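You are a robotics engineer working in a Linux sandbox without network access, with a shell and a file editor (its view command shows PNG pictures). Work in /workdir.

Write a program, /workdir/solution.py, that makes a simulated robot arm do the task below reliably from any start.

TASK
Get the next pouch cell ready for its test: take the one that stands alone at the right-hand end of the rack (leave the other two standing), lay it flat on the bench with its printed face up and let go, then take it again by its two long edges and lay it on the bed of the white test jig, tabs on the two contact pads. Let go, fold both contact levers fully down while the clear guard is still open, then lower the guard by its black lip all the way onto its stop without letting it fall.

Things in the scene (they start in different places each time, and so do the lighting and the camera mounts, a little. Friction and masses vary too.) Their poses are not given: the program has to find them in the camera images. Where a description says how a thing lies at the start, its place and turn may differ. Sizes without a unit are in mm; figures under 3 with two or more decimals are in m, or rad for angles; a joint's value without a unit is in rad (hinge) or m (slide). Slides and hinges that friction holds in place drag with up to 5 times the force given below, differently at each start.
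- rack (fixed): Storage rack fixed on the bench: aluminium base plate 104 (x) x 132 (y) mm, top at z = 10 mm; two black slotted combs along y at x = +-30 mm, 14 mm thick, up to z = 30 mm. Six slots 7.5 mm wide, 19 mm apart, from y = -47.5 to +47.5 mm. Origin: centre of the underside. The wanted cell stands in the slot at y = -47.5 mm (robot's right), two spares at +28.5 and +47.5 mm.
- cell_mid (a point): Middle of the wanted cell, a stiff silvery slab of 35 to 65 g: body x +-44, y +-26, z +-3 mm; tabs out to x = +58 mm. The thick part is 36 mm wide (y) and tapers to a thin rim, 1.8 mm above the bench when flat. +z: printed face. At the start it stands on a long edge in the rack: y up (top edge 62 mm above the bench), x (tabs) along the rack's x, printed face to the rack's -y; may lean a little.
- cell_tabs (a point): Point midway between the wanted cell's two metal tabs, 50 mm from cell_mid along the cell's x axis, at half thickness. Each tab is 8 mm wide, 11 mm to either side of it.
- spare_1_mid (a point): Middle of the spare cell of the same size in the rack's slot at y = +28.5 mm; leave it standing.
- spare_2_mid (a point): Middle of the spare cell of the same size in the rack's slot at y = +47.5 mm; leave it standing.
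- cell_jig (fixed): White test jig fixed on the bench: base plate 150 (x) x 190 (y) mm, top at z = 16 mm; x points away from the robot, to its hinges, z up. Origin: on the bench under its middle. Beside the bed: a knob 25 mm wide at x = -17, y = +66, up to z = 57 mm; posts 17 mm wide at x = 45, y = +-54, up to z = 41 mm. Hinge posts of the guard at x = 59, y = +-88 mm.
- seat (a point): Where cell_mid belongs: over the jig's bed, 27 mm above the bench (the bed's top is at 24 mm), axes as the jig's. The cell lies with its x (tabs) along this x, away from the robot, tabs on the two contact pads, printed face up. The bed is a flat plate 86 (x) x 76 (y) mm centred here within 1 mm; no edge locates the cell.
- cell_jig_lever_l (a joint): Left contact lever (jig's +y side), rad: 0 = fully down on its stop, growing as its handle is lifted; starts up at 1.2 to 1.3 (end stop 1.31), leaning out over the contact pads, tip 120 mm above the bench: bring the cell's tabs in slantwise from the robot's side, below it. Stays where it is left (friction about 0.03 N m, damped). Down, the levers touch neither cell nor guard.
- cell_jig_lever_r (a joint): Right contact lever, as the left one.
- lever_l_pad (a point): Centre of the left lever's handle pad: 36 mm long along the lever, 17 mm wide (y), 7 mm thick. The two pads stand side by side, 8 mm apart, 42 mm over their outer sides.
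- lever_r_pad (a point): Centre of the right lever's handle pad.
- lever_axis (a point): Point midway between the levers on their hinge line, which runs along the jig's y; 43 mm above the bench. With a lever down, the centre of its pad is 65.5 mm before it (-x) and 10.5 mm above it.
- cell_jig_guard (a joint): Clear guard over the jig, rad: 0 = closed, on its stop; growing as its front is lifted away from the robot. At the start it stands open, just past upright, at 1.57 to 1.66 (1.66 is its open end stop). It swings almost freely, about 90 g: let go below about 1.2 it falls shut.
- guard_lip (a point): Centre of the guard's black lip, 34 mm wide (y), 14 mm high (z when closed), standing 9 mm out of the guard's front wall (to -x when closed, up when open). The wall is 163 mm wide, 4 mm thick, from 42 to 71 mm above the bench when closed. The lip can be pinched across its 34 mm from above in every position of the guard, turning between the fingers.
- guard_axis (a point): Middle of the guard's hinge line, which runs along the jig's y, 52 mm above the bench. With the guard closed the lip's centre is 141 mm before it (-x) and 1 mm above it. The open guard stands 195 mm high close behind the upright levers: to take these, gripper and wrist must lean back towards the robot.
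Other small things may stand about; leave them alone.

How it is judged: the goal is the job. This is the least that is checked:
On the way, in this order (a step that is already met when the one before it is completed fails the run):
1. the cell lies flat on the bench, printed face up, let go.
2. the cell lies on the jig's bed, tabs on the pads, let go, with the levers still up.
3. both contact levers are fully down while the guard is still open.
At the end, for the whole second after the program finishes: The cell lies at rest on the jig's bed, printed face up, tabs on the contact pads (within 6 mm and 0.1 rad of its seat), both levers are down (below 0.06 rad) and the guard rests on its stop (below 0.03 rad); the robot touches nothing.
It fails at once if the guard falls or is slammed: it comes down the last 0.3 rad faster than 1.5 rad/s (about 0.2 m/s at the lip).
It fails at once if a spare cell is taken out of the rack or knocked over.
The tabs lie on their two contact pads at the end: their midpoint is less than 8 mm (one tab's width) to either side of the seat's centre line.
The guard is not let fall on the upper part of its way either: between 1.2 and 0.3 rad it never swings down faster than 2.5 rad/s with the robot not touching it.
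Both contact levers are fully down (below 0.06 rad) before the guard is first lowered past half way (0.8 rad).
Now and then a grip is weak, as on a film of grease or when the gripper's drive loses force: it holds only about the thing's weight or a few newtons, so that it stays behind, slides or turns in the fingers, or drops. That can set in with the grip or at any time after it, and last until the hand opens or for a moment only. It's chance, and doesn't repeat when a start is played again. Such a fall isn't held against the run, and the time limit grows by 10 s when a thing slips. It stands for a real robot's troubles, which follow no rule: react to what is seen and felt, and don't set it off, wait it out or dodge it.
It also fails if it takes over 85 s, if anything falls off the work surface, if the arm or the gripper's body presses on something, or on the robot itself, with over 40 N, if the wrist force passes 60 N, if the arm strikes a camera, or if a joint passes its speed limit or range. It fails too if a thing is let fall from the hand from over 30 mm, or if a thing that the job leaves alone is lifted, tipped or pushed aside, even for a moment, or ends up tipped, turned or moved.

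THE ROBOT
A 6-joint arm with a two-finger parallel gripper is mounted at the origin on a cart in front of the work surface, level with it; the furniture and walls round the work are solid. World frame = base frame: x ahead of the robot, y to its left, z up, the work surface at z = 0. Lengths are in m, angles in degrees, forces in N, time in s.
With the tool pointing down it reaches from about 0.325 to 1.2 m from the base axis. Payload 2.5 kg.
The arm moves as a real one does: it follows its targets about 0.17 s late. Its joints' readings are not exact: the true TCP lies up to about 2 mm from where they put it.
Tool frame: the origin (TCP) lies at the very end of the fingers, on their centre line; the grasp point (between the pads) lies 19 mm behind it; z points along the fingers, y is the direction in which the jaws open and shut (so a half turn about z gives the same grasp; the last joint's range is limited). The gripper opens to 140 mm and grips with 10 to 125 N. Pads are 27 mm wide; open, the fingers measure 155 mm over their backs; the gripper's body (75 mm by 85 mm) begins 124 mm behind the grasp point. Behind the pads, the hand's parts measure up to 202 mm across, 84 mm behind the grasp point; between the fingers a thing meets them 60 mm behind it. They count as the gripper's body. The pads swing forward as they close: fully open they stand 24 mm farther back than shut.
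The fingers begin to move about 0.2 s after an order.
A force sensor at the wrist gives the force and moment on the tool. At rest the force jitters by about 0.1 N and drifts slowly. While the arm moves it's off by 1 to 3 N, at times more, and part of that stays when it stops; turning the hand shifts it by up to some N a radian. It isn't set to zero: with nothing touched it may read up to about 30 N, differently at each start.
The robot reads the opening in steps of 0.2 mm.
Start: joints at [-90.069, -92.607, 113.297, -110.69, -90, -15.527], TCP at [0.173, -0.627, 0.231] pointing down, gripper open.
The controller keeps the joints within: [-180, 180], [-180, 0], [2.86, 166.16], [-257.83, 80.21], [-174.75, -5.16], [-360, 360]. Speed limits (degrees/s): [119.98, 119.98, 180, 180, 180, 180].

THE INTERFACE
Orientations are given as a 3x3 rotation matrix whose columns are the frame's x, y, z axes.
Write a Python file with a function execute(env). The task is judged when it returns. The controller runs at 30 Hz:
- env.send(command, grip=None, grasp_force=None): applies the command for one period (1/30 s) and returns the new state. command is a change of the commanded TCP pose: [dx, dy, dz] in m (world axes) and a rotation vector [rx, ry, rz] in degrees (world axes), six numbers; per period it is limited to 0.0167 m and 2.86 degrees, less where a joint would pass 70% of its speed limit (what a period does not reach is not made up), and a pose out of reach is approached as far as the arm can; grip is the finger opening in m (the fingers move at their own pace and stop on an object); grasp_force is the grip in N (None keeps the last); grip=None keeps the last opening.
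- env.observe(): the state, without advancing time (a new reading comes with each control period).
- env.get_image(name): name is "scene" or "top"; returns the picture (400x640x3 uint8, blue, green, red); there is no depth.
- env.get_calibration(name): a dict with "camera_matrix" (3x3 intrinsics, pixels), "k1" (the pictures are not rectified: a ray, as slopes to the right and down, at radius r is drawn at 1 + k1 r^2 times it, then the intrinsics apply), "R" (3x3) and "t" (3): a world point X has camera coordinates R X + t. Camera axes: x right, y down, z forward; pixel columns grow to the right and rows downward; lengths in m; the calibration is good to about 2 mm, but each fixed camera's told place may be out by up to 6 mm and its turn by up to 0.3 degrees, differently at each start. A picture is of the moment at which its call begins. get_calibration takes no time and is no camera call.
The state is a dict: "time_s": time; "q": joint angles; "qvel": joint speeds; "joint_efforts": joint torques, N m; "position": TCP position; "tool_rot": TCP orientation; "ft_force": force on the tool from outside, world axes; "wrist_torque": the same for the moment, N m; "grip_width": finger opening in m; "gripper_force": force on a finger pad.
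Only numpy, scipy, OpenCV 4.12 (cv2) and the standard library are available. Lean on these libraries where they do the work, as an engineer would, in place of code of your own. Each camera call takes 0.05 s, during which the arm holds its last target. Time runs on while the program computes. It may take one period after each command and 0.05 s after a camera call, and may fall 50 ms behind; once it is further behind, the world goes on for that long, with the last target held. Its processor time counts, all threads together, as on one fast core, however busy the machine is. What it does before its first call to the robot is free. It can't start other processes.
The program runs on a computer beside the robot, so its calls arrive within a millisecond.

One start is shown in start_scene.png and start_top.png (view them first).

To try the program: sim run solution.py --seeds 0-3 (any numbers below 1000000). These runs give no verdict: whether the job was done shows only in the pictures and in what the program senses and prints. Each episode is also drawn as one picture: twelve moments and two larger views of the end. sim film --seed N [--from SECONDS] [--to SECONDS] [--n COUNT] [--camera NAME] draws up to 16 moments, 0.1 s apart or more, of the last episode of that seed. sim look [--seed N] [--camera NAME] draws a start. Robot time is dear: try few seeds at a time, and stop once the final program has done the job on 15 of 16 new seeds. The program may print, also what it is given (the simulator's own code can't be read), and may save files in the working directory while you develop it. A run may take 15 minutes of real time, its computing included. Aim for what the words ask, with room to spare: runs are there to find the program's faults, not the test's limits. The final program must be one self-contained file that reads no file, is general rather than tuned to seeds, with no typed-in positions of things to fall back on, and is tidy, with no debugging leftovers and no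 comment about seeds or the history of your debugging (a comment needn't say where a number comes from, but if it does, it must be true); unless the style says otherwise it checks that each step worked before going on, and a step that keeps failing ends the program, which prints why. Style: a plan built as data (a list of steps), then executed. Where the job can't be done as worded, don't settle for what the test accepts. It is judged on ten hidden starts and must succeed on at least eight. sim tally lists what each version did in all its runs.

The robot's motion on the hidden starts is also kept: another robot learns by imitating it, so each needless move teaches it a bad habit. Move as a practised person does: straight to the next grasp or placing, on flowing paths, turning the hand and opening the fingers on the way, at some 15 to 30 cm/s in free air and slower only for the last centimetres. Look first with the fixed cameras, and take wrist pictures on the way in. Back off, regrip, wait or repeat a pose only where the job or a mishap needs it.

View /workdir/start_scene.png

View /workdir/start_top.png

```bash
cd /workdir; ls -la; sim --help; sim run --help; sim film --help; sim look --help; nproc; python3 -c "import numpy, scipy, cv2; print(numpy.__version__, scipy.__version__, cv2.__version__)"; pip list 2>/dev/null
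```

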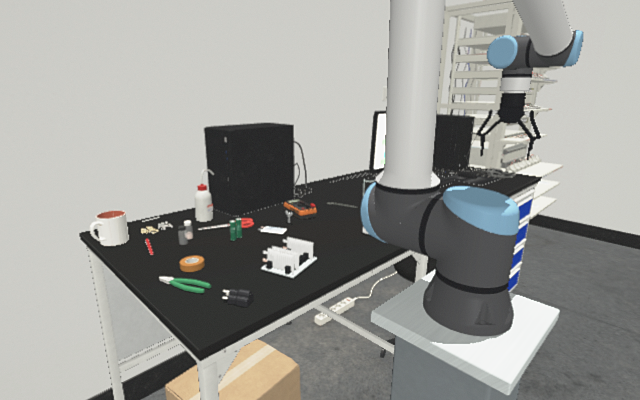

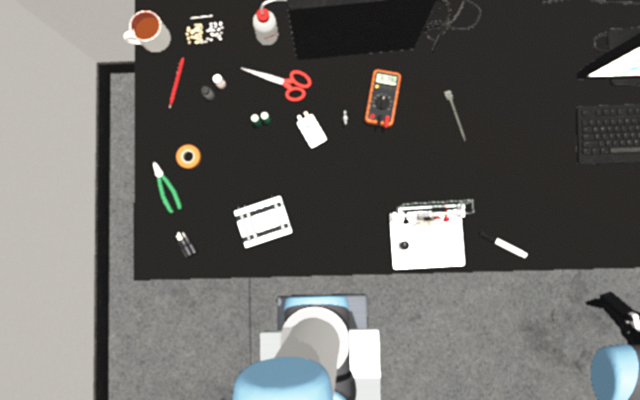

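```text
total 688
drwxr-xr-x  3 agent agent   4096 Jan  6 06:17 .
drwxr-xr-x 23 root  root    4096 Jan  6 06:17 ..
drwxr-xr-x  2 agent agent   4096 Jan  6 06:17 pics
-rw-r--r--  1 agent agent 340113 Jan  1  1970 start_scene.png
-rw-r--r--  1 agent agent 345720 Jan  1  1970 start_top.png
usage: sim [-h] {run,look,film,tally} ...

positional arguments:
  {run,look,film,tally}

options:
  -h, --help            show this help message and exit
usage: sim run [-h] [--seeds SEEDS] [--film] program

positional arguments:
  program

options:
  -h, --help     show this help message and exit
  --seeds SEEDS
  --film
usage: sim film [-h] [--seed SEED] [--from START] [--to STOP] [--n N]
                [--camera CAMERA]

options:
  -h, --help       show this help message and exit
  --seed SEED
  --from START
  --to STOP
  --n N
  --camera CAMERA
usage: sim look [-h] [--seed SEED] [--camera CAMERA]

options:
  -h, --help       show this help message and exit
  --seed SEED
  --camera CAMERA
4
2.3.5 1.16.1 4.12.0
```

```bash
cd /workdir; mkdir -p d; cat > probe.py <<'E'
import numpy as np, cv2, pickle, os, time
def execute(env):
    s=env.observe()
    k=len([f for f in os.listdir('/workdir/d') if f.endswith('.pkl')])
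    out={'s':s}
    for n in ('scene','top'):
        out[n]=env.get_image(n); out[n+'_cal']=env.get_calibration(n)
    pickle.dump(out,open(f'/workdir/d/s{k}.pkl','wb'))
    print(k,s,out['top_cal'],out['scene_cal'])
    try: print(env.get_image('wrist').shape)
    except Exception as e: print(e)
E
sim run probe.py --seeds 0-1; ls pics d; sim look --seed 2; sim tally
```

```text
seed 0: ran (1.4 s)
  peaks (forces smoothed over 0.04 s; joint_speed as a share of its limit): {'wrist_N': 0.04, 'joint_speed': 0.0}
  printed:
    0 {'time_s': 0.0, 'q': array([ -90.07014876,  -92.60782028,  113.29894388, -110.68925703,
            -90.00025411,  -15.53025416]), 'qvel': array([ 0.04684726, -0.02408945, -0.08750668, -0.08148596, -0.07810477,
           -0.01411741]), 'joint_efforts': array([ 1.68202202e-02, -4.01030508e+01, -4.47072330e+01, -4.28259330e+00,
           -1.37727879e-02,  8.36662423e-03]), 'position': array([ 0.17323152, -0.62647953,  0.23119387]), 'tool_rot': array([[ 2.66567343e-01, -9.63816296e-01, -4.39509279e-06],
           [-9.63816295e-01, -2.66567343e-01,  3.25831597e-05],
           [-3.25757685e-05, -4.44954425e-06, -9.99999999e-01]]), 'ft_force': array([  3.8981582 ,   7.57618475, -12.69546265]), 'wrist_torque': array([ 0.2601964 , -0.01304608,  0.0729361 ]), 'gripper_force': 0.0, 'grip_width': 0.13991900000000002} {'camera_matrix': array([[528.20833855,   0.        , 320.84738528],
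           [  0.        , 528.20833855, 193.24290163],
           [  0.        ,   0.        ,   1.        ]]), 'k1': -0.007332199219632636, 'R': array([[ 0.00267378, -0.999995  ,  0.00169116],
           [-0.99609409, -0.00281261, -0.08825336],
           [ 0.08825767, -0.00144859, -0.99609662]]), 't': array([-4.38406722e-04,  5.27473951e-01,  1.40179451e+00])} {'camera_matrix': array([[368.02560766,   0.        , 320.29066766],
           [  0.        , 368.02560766, 200.11315491],
           [  0.        ,   0.        ,   1.        ]]), 'k1': 0.01466325444563234, 'R': array([[-0.72427335, -0.68902048, -0.02605554],
           [-0.18464534,  0.23022351, -0.9554597 ],
           [ 0.6643299 , -0.68720296, -0.29396917]]), 't': array([0.33223711, 0.21863143, 0.83947812])}
    cameras: scene, top
seed 1: ran (1.4 s)
  peaks (forces smoothed over 0.04 s; joint_speed as a share of its limit): {'wrist_N': 0.04, 'joint_speed': 0.0}
  printed:
    0 {'time_s': 0.0, 'q': array([ -90.06870605,  -92.60649811,  113.29693189, -110.69069309,
            -89.99984656,  -15.52643812]), 'qvel': array([-0.0190933 ,  0.02239404, -0.07344269, -0.04576848,  0.10538721,
            0.06908443]), 'joint_efforts': array([ 2.13706987e-02, -4.01305675e+01, -4.46968473e+01, -4.27947700e+00,
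            9.41543782e-03,  1.95140520e-02]), 'position': array([ 0.17324982, -0.6265051 ,  0.23120539]), 'tool_rot': array([[ 2.66527419e-01, -9.63827337e-01,  2.67263854e-06],
           [-9.63827337e-01, -2.66527419e-01, -4.52893857e-06],
           [ 5.07744625e-06, -1.36887578e-06, -1.00000000e+00]]), 'ft_force': array([ 1.15140565, -7.16276084, -3.27208227]), 'wrist_torque': array([ 0.02569317, -0.00204083,  0.0251489 ]), 'gripper_force': 0.0, 'grip_width': 0.13991900000000002} {'camera_matrix': array([[528.20833855,   0.        , 320.84738528],
           [  0.        , 528.20833855, 193.24290163],
           [  0.        ,   0.        ,   1.        ]]), 'k1': -0.007332199219632636, 'R': array([[-0.01928303, -0.99979986,  0.00532943],
           [-0.99778223,  0.01890391, -0.06382208],
           [ 0.06370856, -0.0065483 , -0.99794706]]), 't': array([-0.00753749,  0.49252666,  1.40981112])} {'camera_matrix': array([[368.02560766,   0.        , 320.29066766],
           [  0.        , 368.02560766, 200.11315491],
           [  0.        ,   0.        ,   1.        ]]), 'k1': 0.01466325444563234, 'R': array([[-0.70130839, -0.71283911, -0.00519188],
           [-0.20874927,  0.21232562, -0.95464212],
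           [ 0.6816086 , -0.66841472, -0.29771038]]), 't': array([0.37135827, 0.22712411, 0.83386304])}
    cameras: scene, top
2 run
d:
s0.pkl

pics:
picture: /workdir/pics/look_1.png
version 1, probe.py: 2 runs, on seeds 0-1; peak wrist force 0 N, highest fall 0 mm, largest shift of a thing to be left alone 0 mm
The program as it stands hasn't run.
```

View /workdir/pics/look_1.png

```bash
cd /workdir; cat > probe.py <<'E'
import numpy as np, cv2, pickle, os, time
def execute(env):
    s=env.observe()
    out={'s':s}
    for n in ('scene','top'):
        out[n]=env.get_image(n); out[n+'_cal']=env.get_calibration(n)
    out['tops']=[env.get_image('top') for i in range(3)]
    k='%d'%(abs(out['top_cal']['t'][1])*1e5)
    pickle.dump(out,open(f'/workdir/d/s{k}.pkl','wb'))
    print(k)
E
rm d/*; sim run probe.py --seeds 0-7|grep -v peaks; ls pics d; python3 -c "
import cv2
print(cv2.imread('pics/look_1.png').shape)"
```

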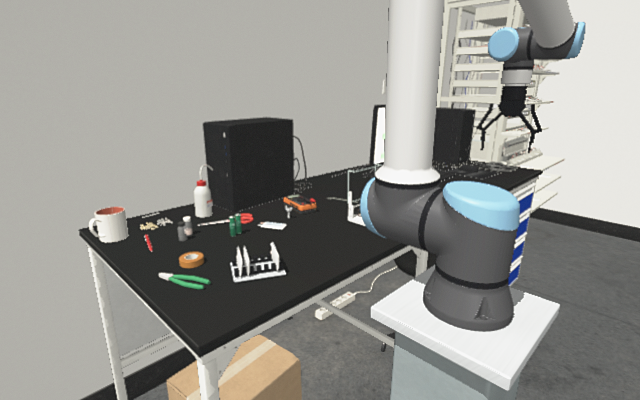

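```text
seed 0: ran (1.55 s)
  printed:
    52747
seed 1: ran (1.55 s)
  printed:
    49252
seed 2: ran (1.55 s)
  printed:
    51163
seed 3: ran (1.55 s)
  printed:
    50648
seed 4: ran (1.55 s)
  printed:
    53199
seed 5: ran (1.55 s)
  printed:
    51750
seed 6: ran (1.55 s)
  printed:
    50488
seed 7: ran (1.55 s)
  printed:
    50314
8 run
d:
s49252.pkl
s50314.pkl
s50488.pkl
s50648.pkl
s51163.pkl
s51750.pkl
s52747.pkl
s53199.pkl

pics:
look_1.png
(400, 640, 3)
```

```bash
cd /workdir; i=0; for k in 52747 49252 51163 50648 53199 51750 50488 50314; do mv d/s$k.pkl d/start$i.pkl; i=$((i+1)); done
cat > v.py <<'E'
import pickle,cv2,numpy as np
rows=[];r2=[]
for i in range(8):
    d=pickle.load(open(f'd/start{i}.pkl','rb'))
    rows.append(cv2.resize(d['top'][150:290,190:540],None,fx=2.6,fy=2.6,interpolation=cv2.INTER_CUBIC))
    r2.append(cv2.resize(d['scene'][160:300,200:400],None,fx=2.4,fy=2.4,interpolation=cv2.INTER_CUBIC))
    for n in('top','scene'):
        c=d[n+'_cal'];print(n,(-c['R'].T@c['t']).round(3),end=' ')
    print(np.std(np.array(d['tops'],float),0).mean())
cv2.imwrite('a.png',np.vstack([np.hstack(rows[i:i+2]) for i in range(0,8,2)]))
cv2.imwrite('b.png',np.vstack([np.hstack(r2[i:i+4]) for i in range(0,8,4)]))
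d=pickle.load(open(f'd/start0.pkl','rb'))
cv2.imwrite('c.png',cv2.resize(d['top'][170:290,220:500],None,fx=6,fy=6,interpolation=cv2.INTER_CUBIC))
E
python3 v.py
```

View /workdir/a.png

View /workdir/b.png

View /workdir/c.png

```text
top [0.402 0.003 1.443] scene [-0.277  0.755  0.464] 0.8151560812405937
top [ 0.401 -0.008  1.438] scene [-0.261  0.774  0.467] 0.8753127230289746
top [ 0.388 -0.015  1.467] scene [-0.281  0.755  0.473] 0.8587715590967735
top [ 0.403 -0.016  1.462] scene [-0.272  0.767  0.477] 0.857292887217554
top [ 0.404 -0.009  1.435] scene [-0.265  0.778  0.489] 0.9090108222518191
top [ 0.378 -0.009  1.465] scene [-0.27   0.783  0.466] 0.9038910514251675
top [ 0.386 -0.028  1.466] scene [-0.259  0.783  0.49 ] 0.9033500703771212
top [4.030e-01 1.000e-03 1.435e+00] scene [-0.291  0.762  0.461] 0.8968013077842377
```

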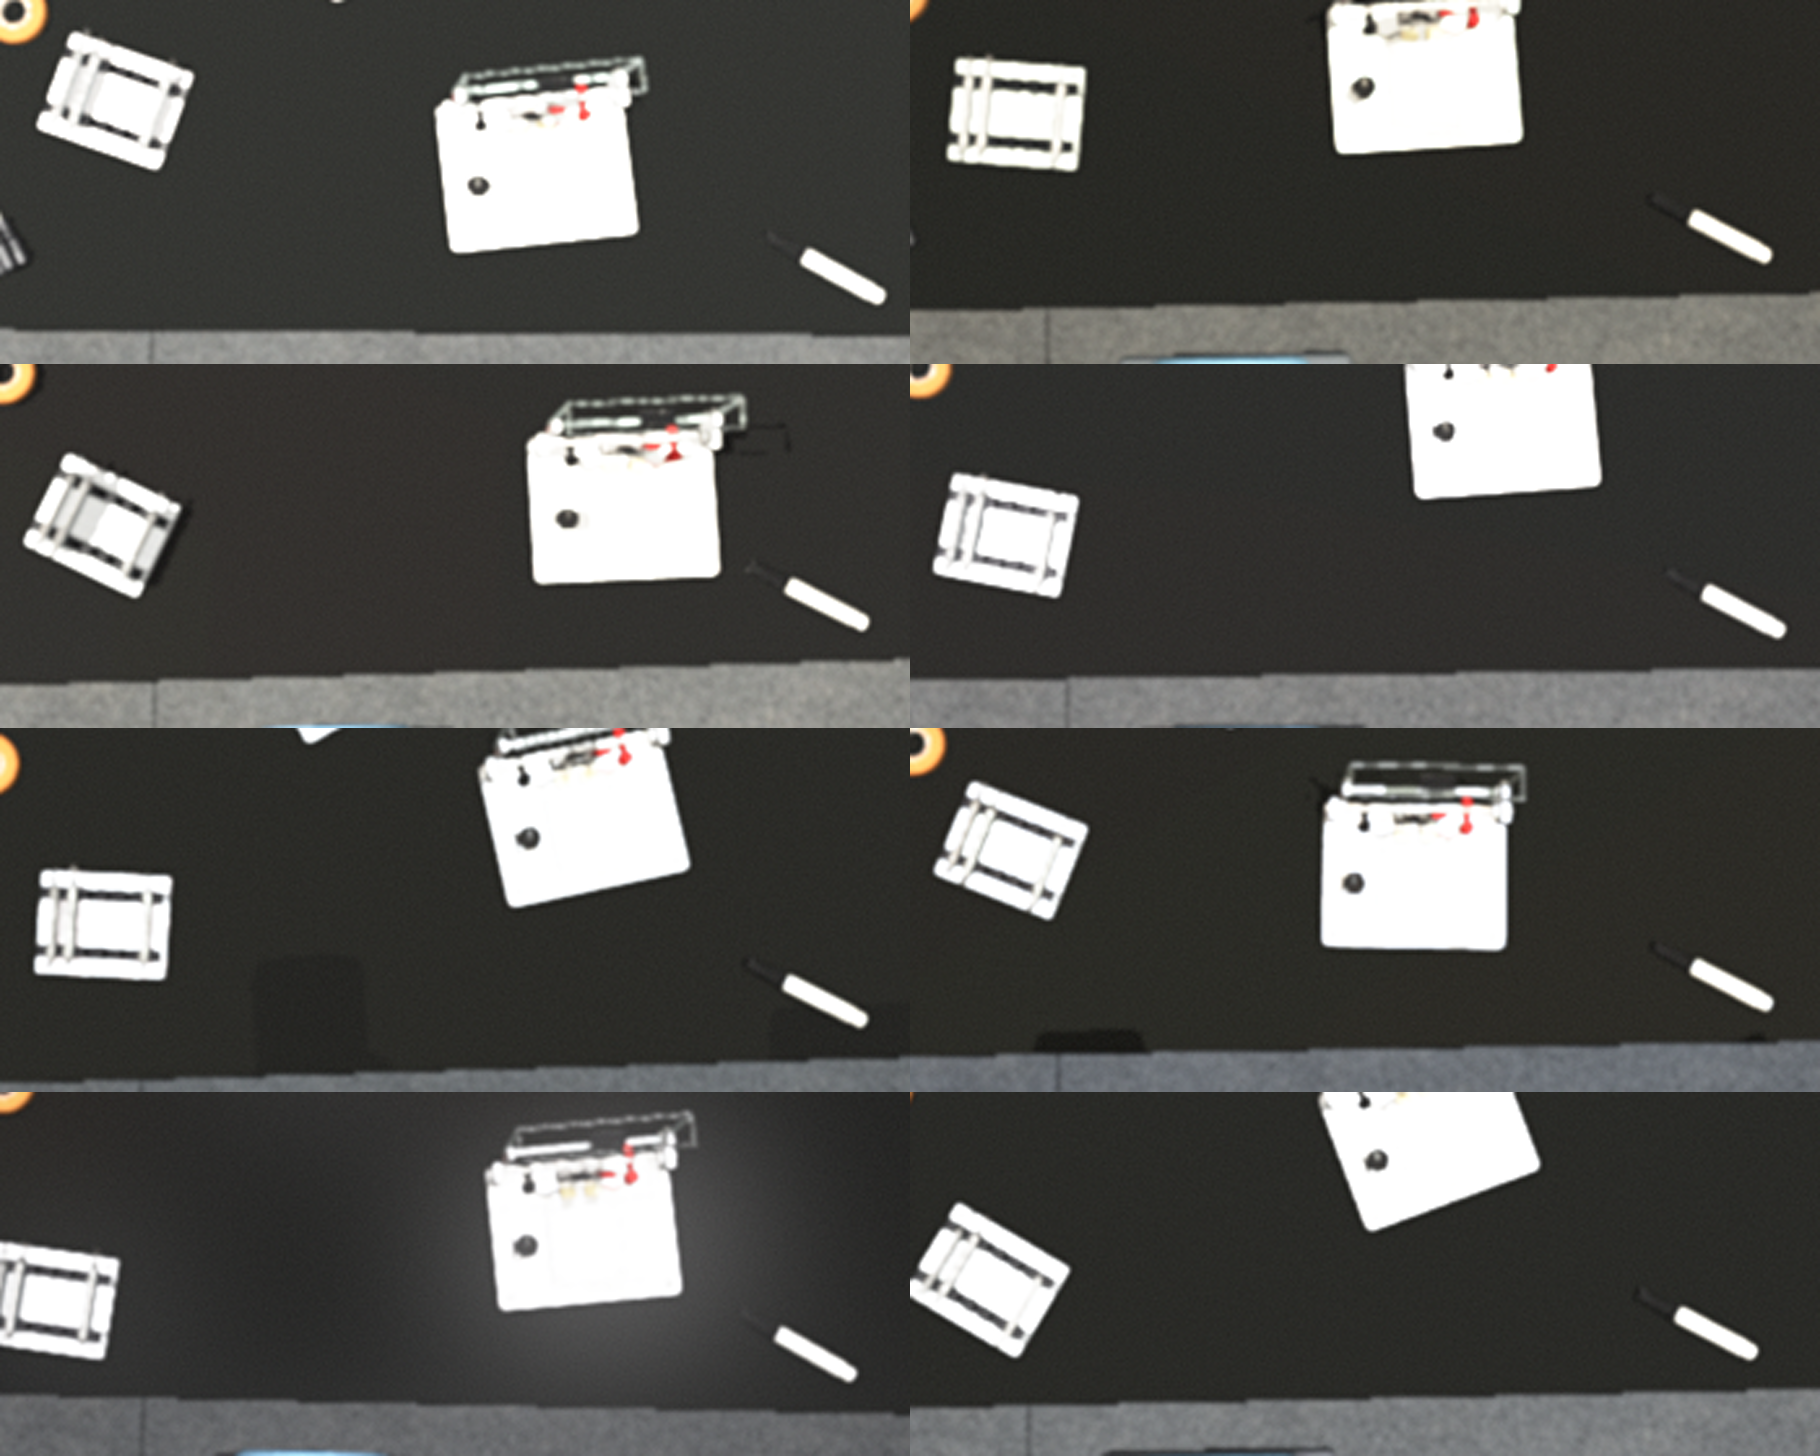

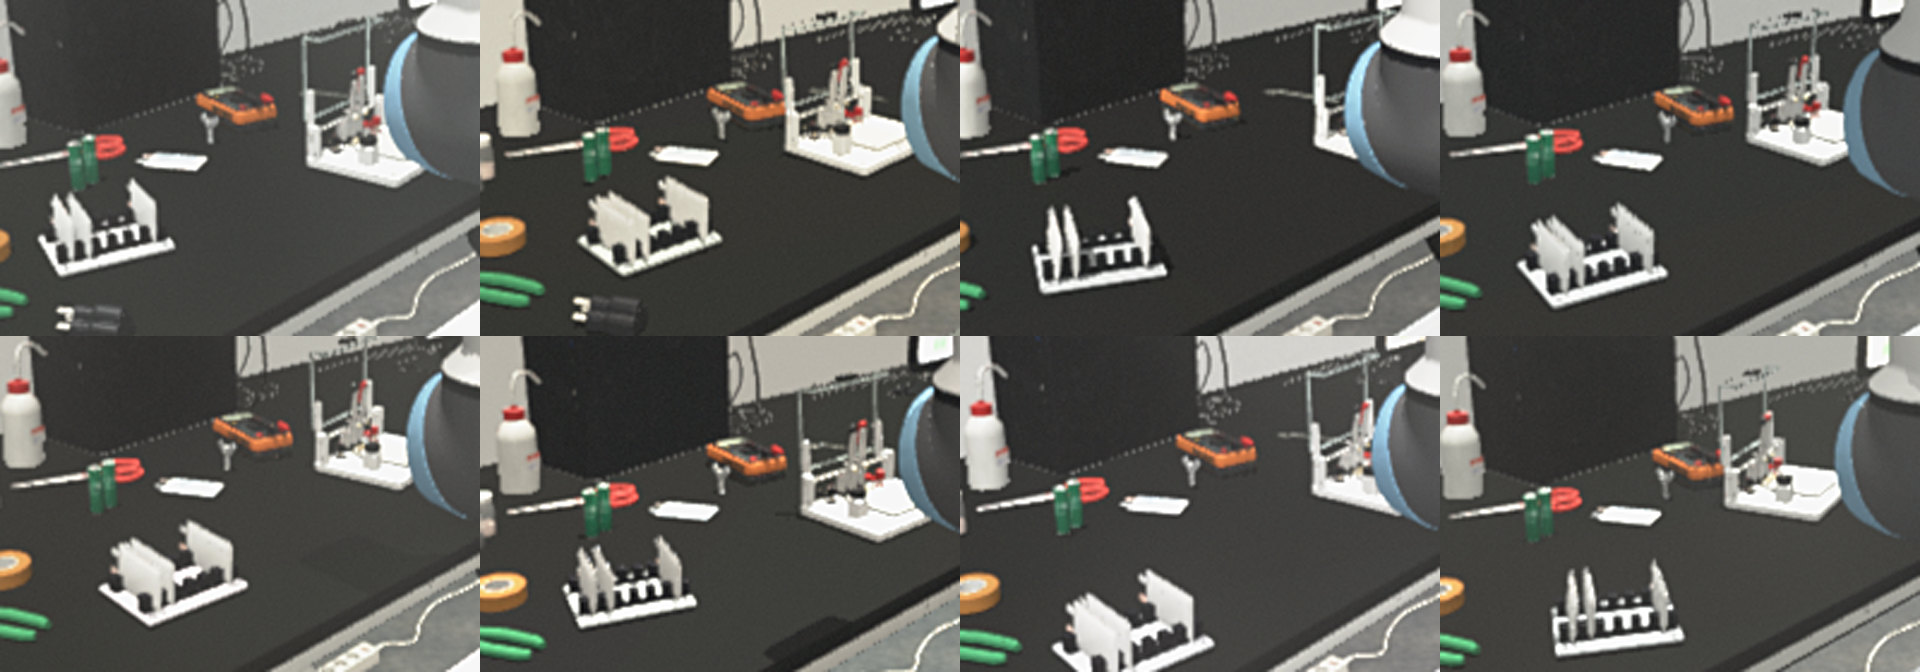

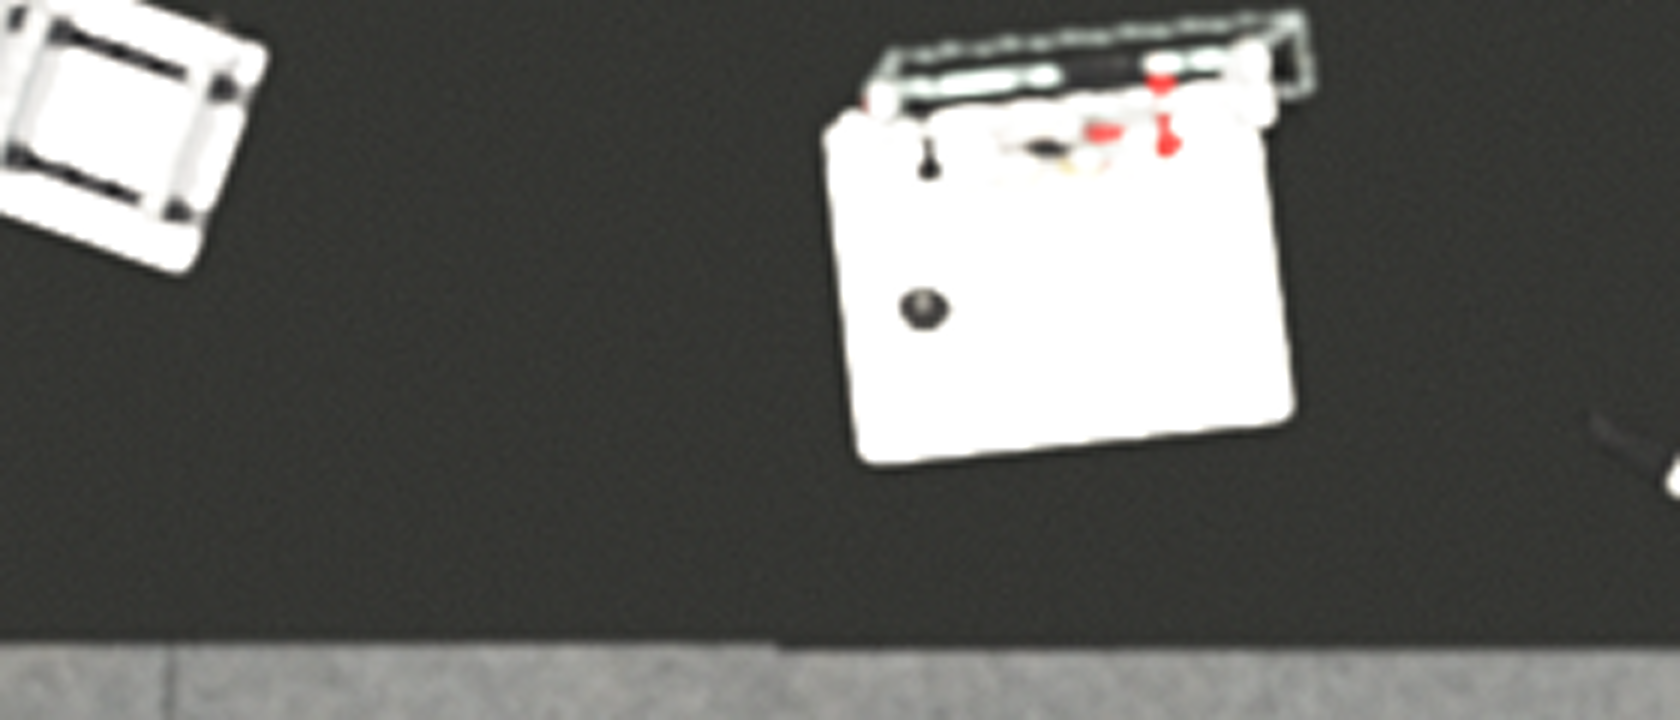

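```bash
cd /workdir; cat > kin.py <<'E'
import numpy as np
D=[0.1807,0,0,0.17415,0.11985,0.11655];A=[0,-0.6127,-0.57155,0,0,0];AL=[np.pi/2,0,0,np.pi/2,-np.pi/2,0]
def fk(q):
    T=np.diag([-1.,-1,1,1]);out=[]
    for t,d,a,al in zip(np.radians(q),D,A,AL):
        c,s,ca,sa=np.cos(t),np.sin(t),np.cos(al),np.sin(al)
        T=T@np.array([[c,-s*ca,s*sa,a*c],[s,c*ca,-c*sa,a*s],[0,sa,ca,d],[0,0,0,1]]);out.append(T)
    return out
if __name__=='__main__':
    import pickle
    s=pickle.load(open('d/start0.pkl','rb'))['s']
    np.set_printoptions(precision=4,suppress=True)
    for T in fk(s['q']):print(T[:3,3])
    T=fk(s['q'])[-1];print(T[:3,:3].T@(s['position']-T[:3,3]),T[:3,:3].T@s['tool_rot'])
E
python3 kin.py
cat > vis.py <<'E'
import numpy as np,cv2,pickle
from scipy.optimize import least_squares
from scipy.ndimage import map_coordinates
def proj(c,X):
    Y=np.asarray(X)@c['R'].T+c['t'];u=Y[...,:2]/Y[...,2:]
    u=u*(1+c['k1']*(u**2).sum(-1,keepdims=True));K=c['camera_matrix']
    return u*K[0,0]+K[:2,2]
def back(c,px,z):
    u=cv2.undistortPoints(np.array(px,float).reshape(-1,1,2),c['camera_matrix'],np.array([c['k1'],0,0,0]))[:,0]
    d=np.c_[u,np.ones(len(u))]@c['R'];o=-c['R'].T@c['t']
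    return o+d*((z-o[2])/d[:,2:])
def W(p,L):
    c,s=np.cos(p[2]),np.sin(p[2]);L=np.asarray(L,float)
    return L@np.array([[c,s,0],[-s,c,0],[0,0,1]])+[p[0],p[1],0]
def rect(img,c,p,z,h=0.11,res=0.00025):
    g=np.arange(h,-h,-res);X,Y=np.meshgrid(g,g,indexing='ij')
    uv=proj(c,W(p,np.stack([X,Y,np.full_like(X,z)],-1))).astype(np.float32)
    return cv2.remap(img,uv[...,0],uv[...,1],cv2.INTER_CUBIC)
def fit(img,c,p,hx,hy,z,sides):
    g=img.astype(np.float32).mean(2);p=np.array(p,float);o=-c['R'].T@c['t']
    for it in range(4):
        P=[];N=[];Dd=[]
        for n,lo,hi in sides:
            n=np.array(n,float);t=np.array([abs(n[1]),abs(n[0])]);d=abs(n@[hx,hy])
            nw=W([0,0,p[2]],[*n,0])
            zz=0 if (o-W(p,[*(n*d),0]))@nw>0 else z
            s=np.linspace(lo,hi,30);k=np.linspace(.014,-.006,81)
            L=(s[:,None,None]*t+(d+k)[None,:,None]*n);L=np.concatenate([L,np.full(L.shape[:2]+(1,),zz)],-1)
            Xw=W(p,L);uv=proj(c,Xw);v=map_coordinates(g,[uv[...,1],uv[...,0]],order=1)
            for vv,xx in zip(v,Xw):
                th=(vv[:8].mean()+vv.max())/2;i=np.argmax(vv>th)
                if i>0 and vv.max()>150:
                    f=(th-vv[i-1])/(vv[i]-vv[i-1]);P.append(xx[i-1]+f*(xx[i]-xx[i-1]));N.append(n);Dd.append(d)
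        P=np.array(P);N=np.array(N);Dd=np.array(Dd)
        def r(x):
            nw=W([0,0,x[2]],np.c_[N,np.zeros(len(N))])
            return (((P-[x[0],x[1],0])*nw).sum(1)-Dd-x[3])*1e3
        s=least_squares(r,[*p,0],loss='soft_l1',f_scale=.5);p=s.x[:3]
    return p,s.x[3],np.std(s.fun)
def find(img,c):
    g=img.min(2);m=(g>130).astype(np.uint8)
    out={}
    m2=cv2.morphologyEx(m,cv2.MORPH_OPEN,np.ones((9,9)))
    for name,mm,size in(('jig',m2,(.15,.19)),('rack',cv2.morphologyEx(m,cv2.MORPH_CLOSE,np.ones((5,5))),(.104,.132))):
        best=None
        for k in cv2.findContours(mm,cv2.RETR_EXTERNAL,cv2.CHAIN_APPROX_NONE)[0]:
            if len(k)<60: continue
            P=back(c,k[:,0],.012)[:,:2].astype(np.float32);(x,y),(a,b),an=cv2.minAreaRect(P)
            if a>b:a,b,an=b,a,an+90
            an=(an+90)%180-90;e=abs(a-size[0])+abs(b-size[1])
            if x>.3 and(best is None or e<best[0]):best=(e,[x,y,np.radians(an)])
        out[name]=best[1]
    j=fit(img,c,out['jig'],.075,.095,.016,[((-1,0),-.085,.085),((0,1),-.065,.04),((0,-1),-.065,.03)])
    r=fit(img,c,out['rack'],.052,.066,.010,[((-1,0),-.058,.058),((1,0),-.058,.058),((0,1),-.045,.045),((0,-1),-.045,.045)])
    return j,r
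if __name__=='__main__':
    np.set_printoptions(precision=4,suppress=True)
    J=[];Rk=[];S=[]
    for i in range(8):
        d=pickle.load(open(f'd/start{i}.pkl','rb'));c=d['top_cal']
        j,r=find(d['top'],c);print(j,r)
        im=np.mean(d['tops']+[d['top']],0).astype(np.float32)
        J.append(rect(im,c,j[0],.024,res=.0005));Rk.append(rect(im,c,r[0],.05,res=.0005))
        S.append(rect(d['scene'],d['scene_cal'],j[0],.024,res=.0005))
    f=lambda L:np.vstack([np.hstack(L[:4]),np.hstack(L[4:])])
    cv2.imwrite('a.png',np.vstack([np.clip(255-(255-f(J))*6,0,255),f(S)]));cv2.imwrite('b.png',f(Rk))
E
python3 vis.py
```

View /workdir/a.png

View /workdir/b.png

```text
[0.     0.     0.1807]
[0.     0.0279 0.7928]
[-0.0006 -0.5068  0.5908]
[ 0.1735 -0.507   0.5908]
[ 0.1734 -0.6269  0.5908]
[ 0.1734 -0.6269  0.4743]
[0.     0.0004 0.2431] [[ 0.  1.  0.]
 [-1.  0. -0.]
 [-0. -0.  1.]]
(array([ 0.4708, -0.2024,  0.1054]), np.float64(0.0032501414511985995), np.float64(0.2474612736679606)) (array([ 0.5417,  0.2389, -0.3341]), np.float64(0.0030692459388810215), np.float64(0.9513313148655307))
(array([ 0.53  , -0.1979,  0.0447]), np.float64(0.0024132018159095793), np.float64(0.2520271790107538)) (array([ 0.497 ,  0.2282, -0.0969]), np.float64(0.0019428847887938733), np.float64(0.5190090094190054))
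(array([ 0.4723, -0.309 ,  0.0138]), np.float64(0.0027807816237118976), np.float64(0.2870215617869245)) (array([ 0.4696,  0.2461, -0.4693]), np.float64(0.0023391315108268794), np.float64(0.8950914558948118))
(array([ 0.5654, -0.2792,  0.059 ]), np.float64(0.0030344282519249102), np.float64(0.247091572395366)) (array([ 0.4496,  0.2492, -0.2024]), np.float64(0.0025591984346506115), np.float64(0.896509323223525))
(array([ 0.5493, -0.2756,  0.1784]), np.float64(0.0013735366140132218), np.float64(0.13374968659555622)) (array([ 0.4546,  0.2283, -0.083 ]), np.float64(0.0020455416871903807), np.float64(0.5847741437304935))
(array([ 0.4793, -0.187 , -0.0393]), np.float64(0.0024085970026234845), np.float64(0.2744662132061702)) (array([ 0.9911,  0.4454, -0.3658]), np.float64(-0.0007567178171515414), np.float64(1.3578448083327754))
(array([ 0.4852, -0.2785,  0.1152]), np.float64(0.0016318038658612768), np.float64(0.22621155098596288)) (array([ 0.3988,  0.2872, -0.1227]), np.float64(0.0017480398900063855), np.float64(0.6232911746398047))
(array([ 0.5778, -0.225 ,  0.3378]), np.float64(0.0021848497919095887), np.float64(0.1500941700464966)) (array([ 0.4301,  0.2367, -0.5447]), np.float64(0.0023904456147210745), np.float64(0.4709358921884776))
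[ WARN:0@4.173] global loadsave.cpp:1063 imwrite_ Unsupported depth image for selected encoder is fallbacked to CV_8U.
```

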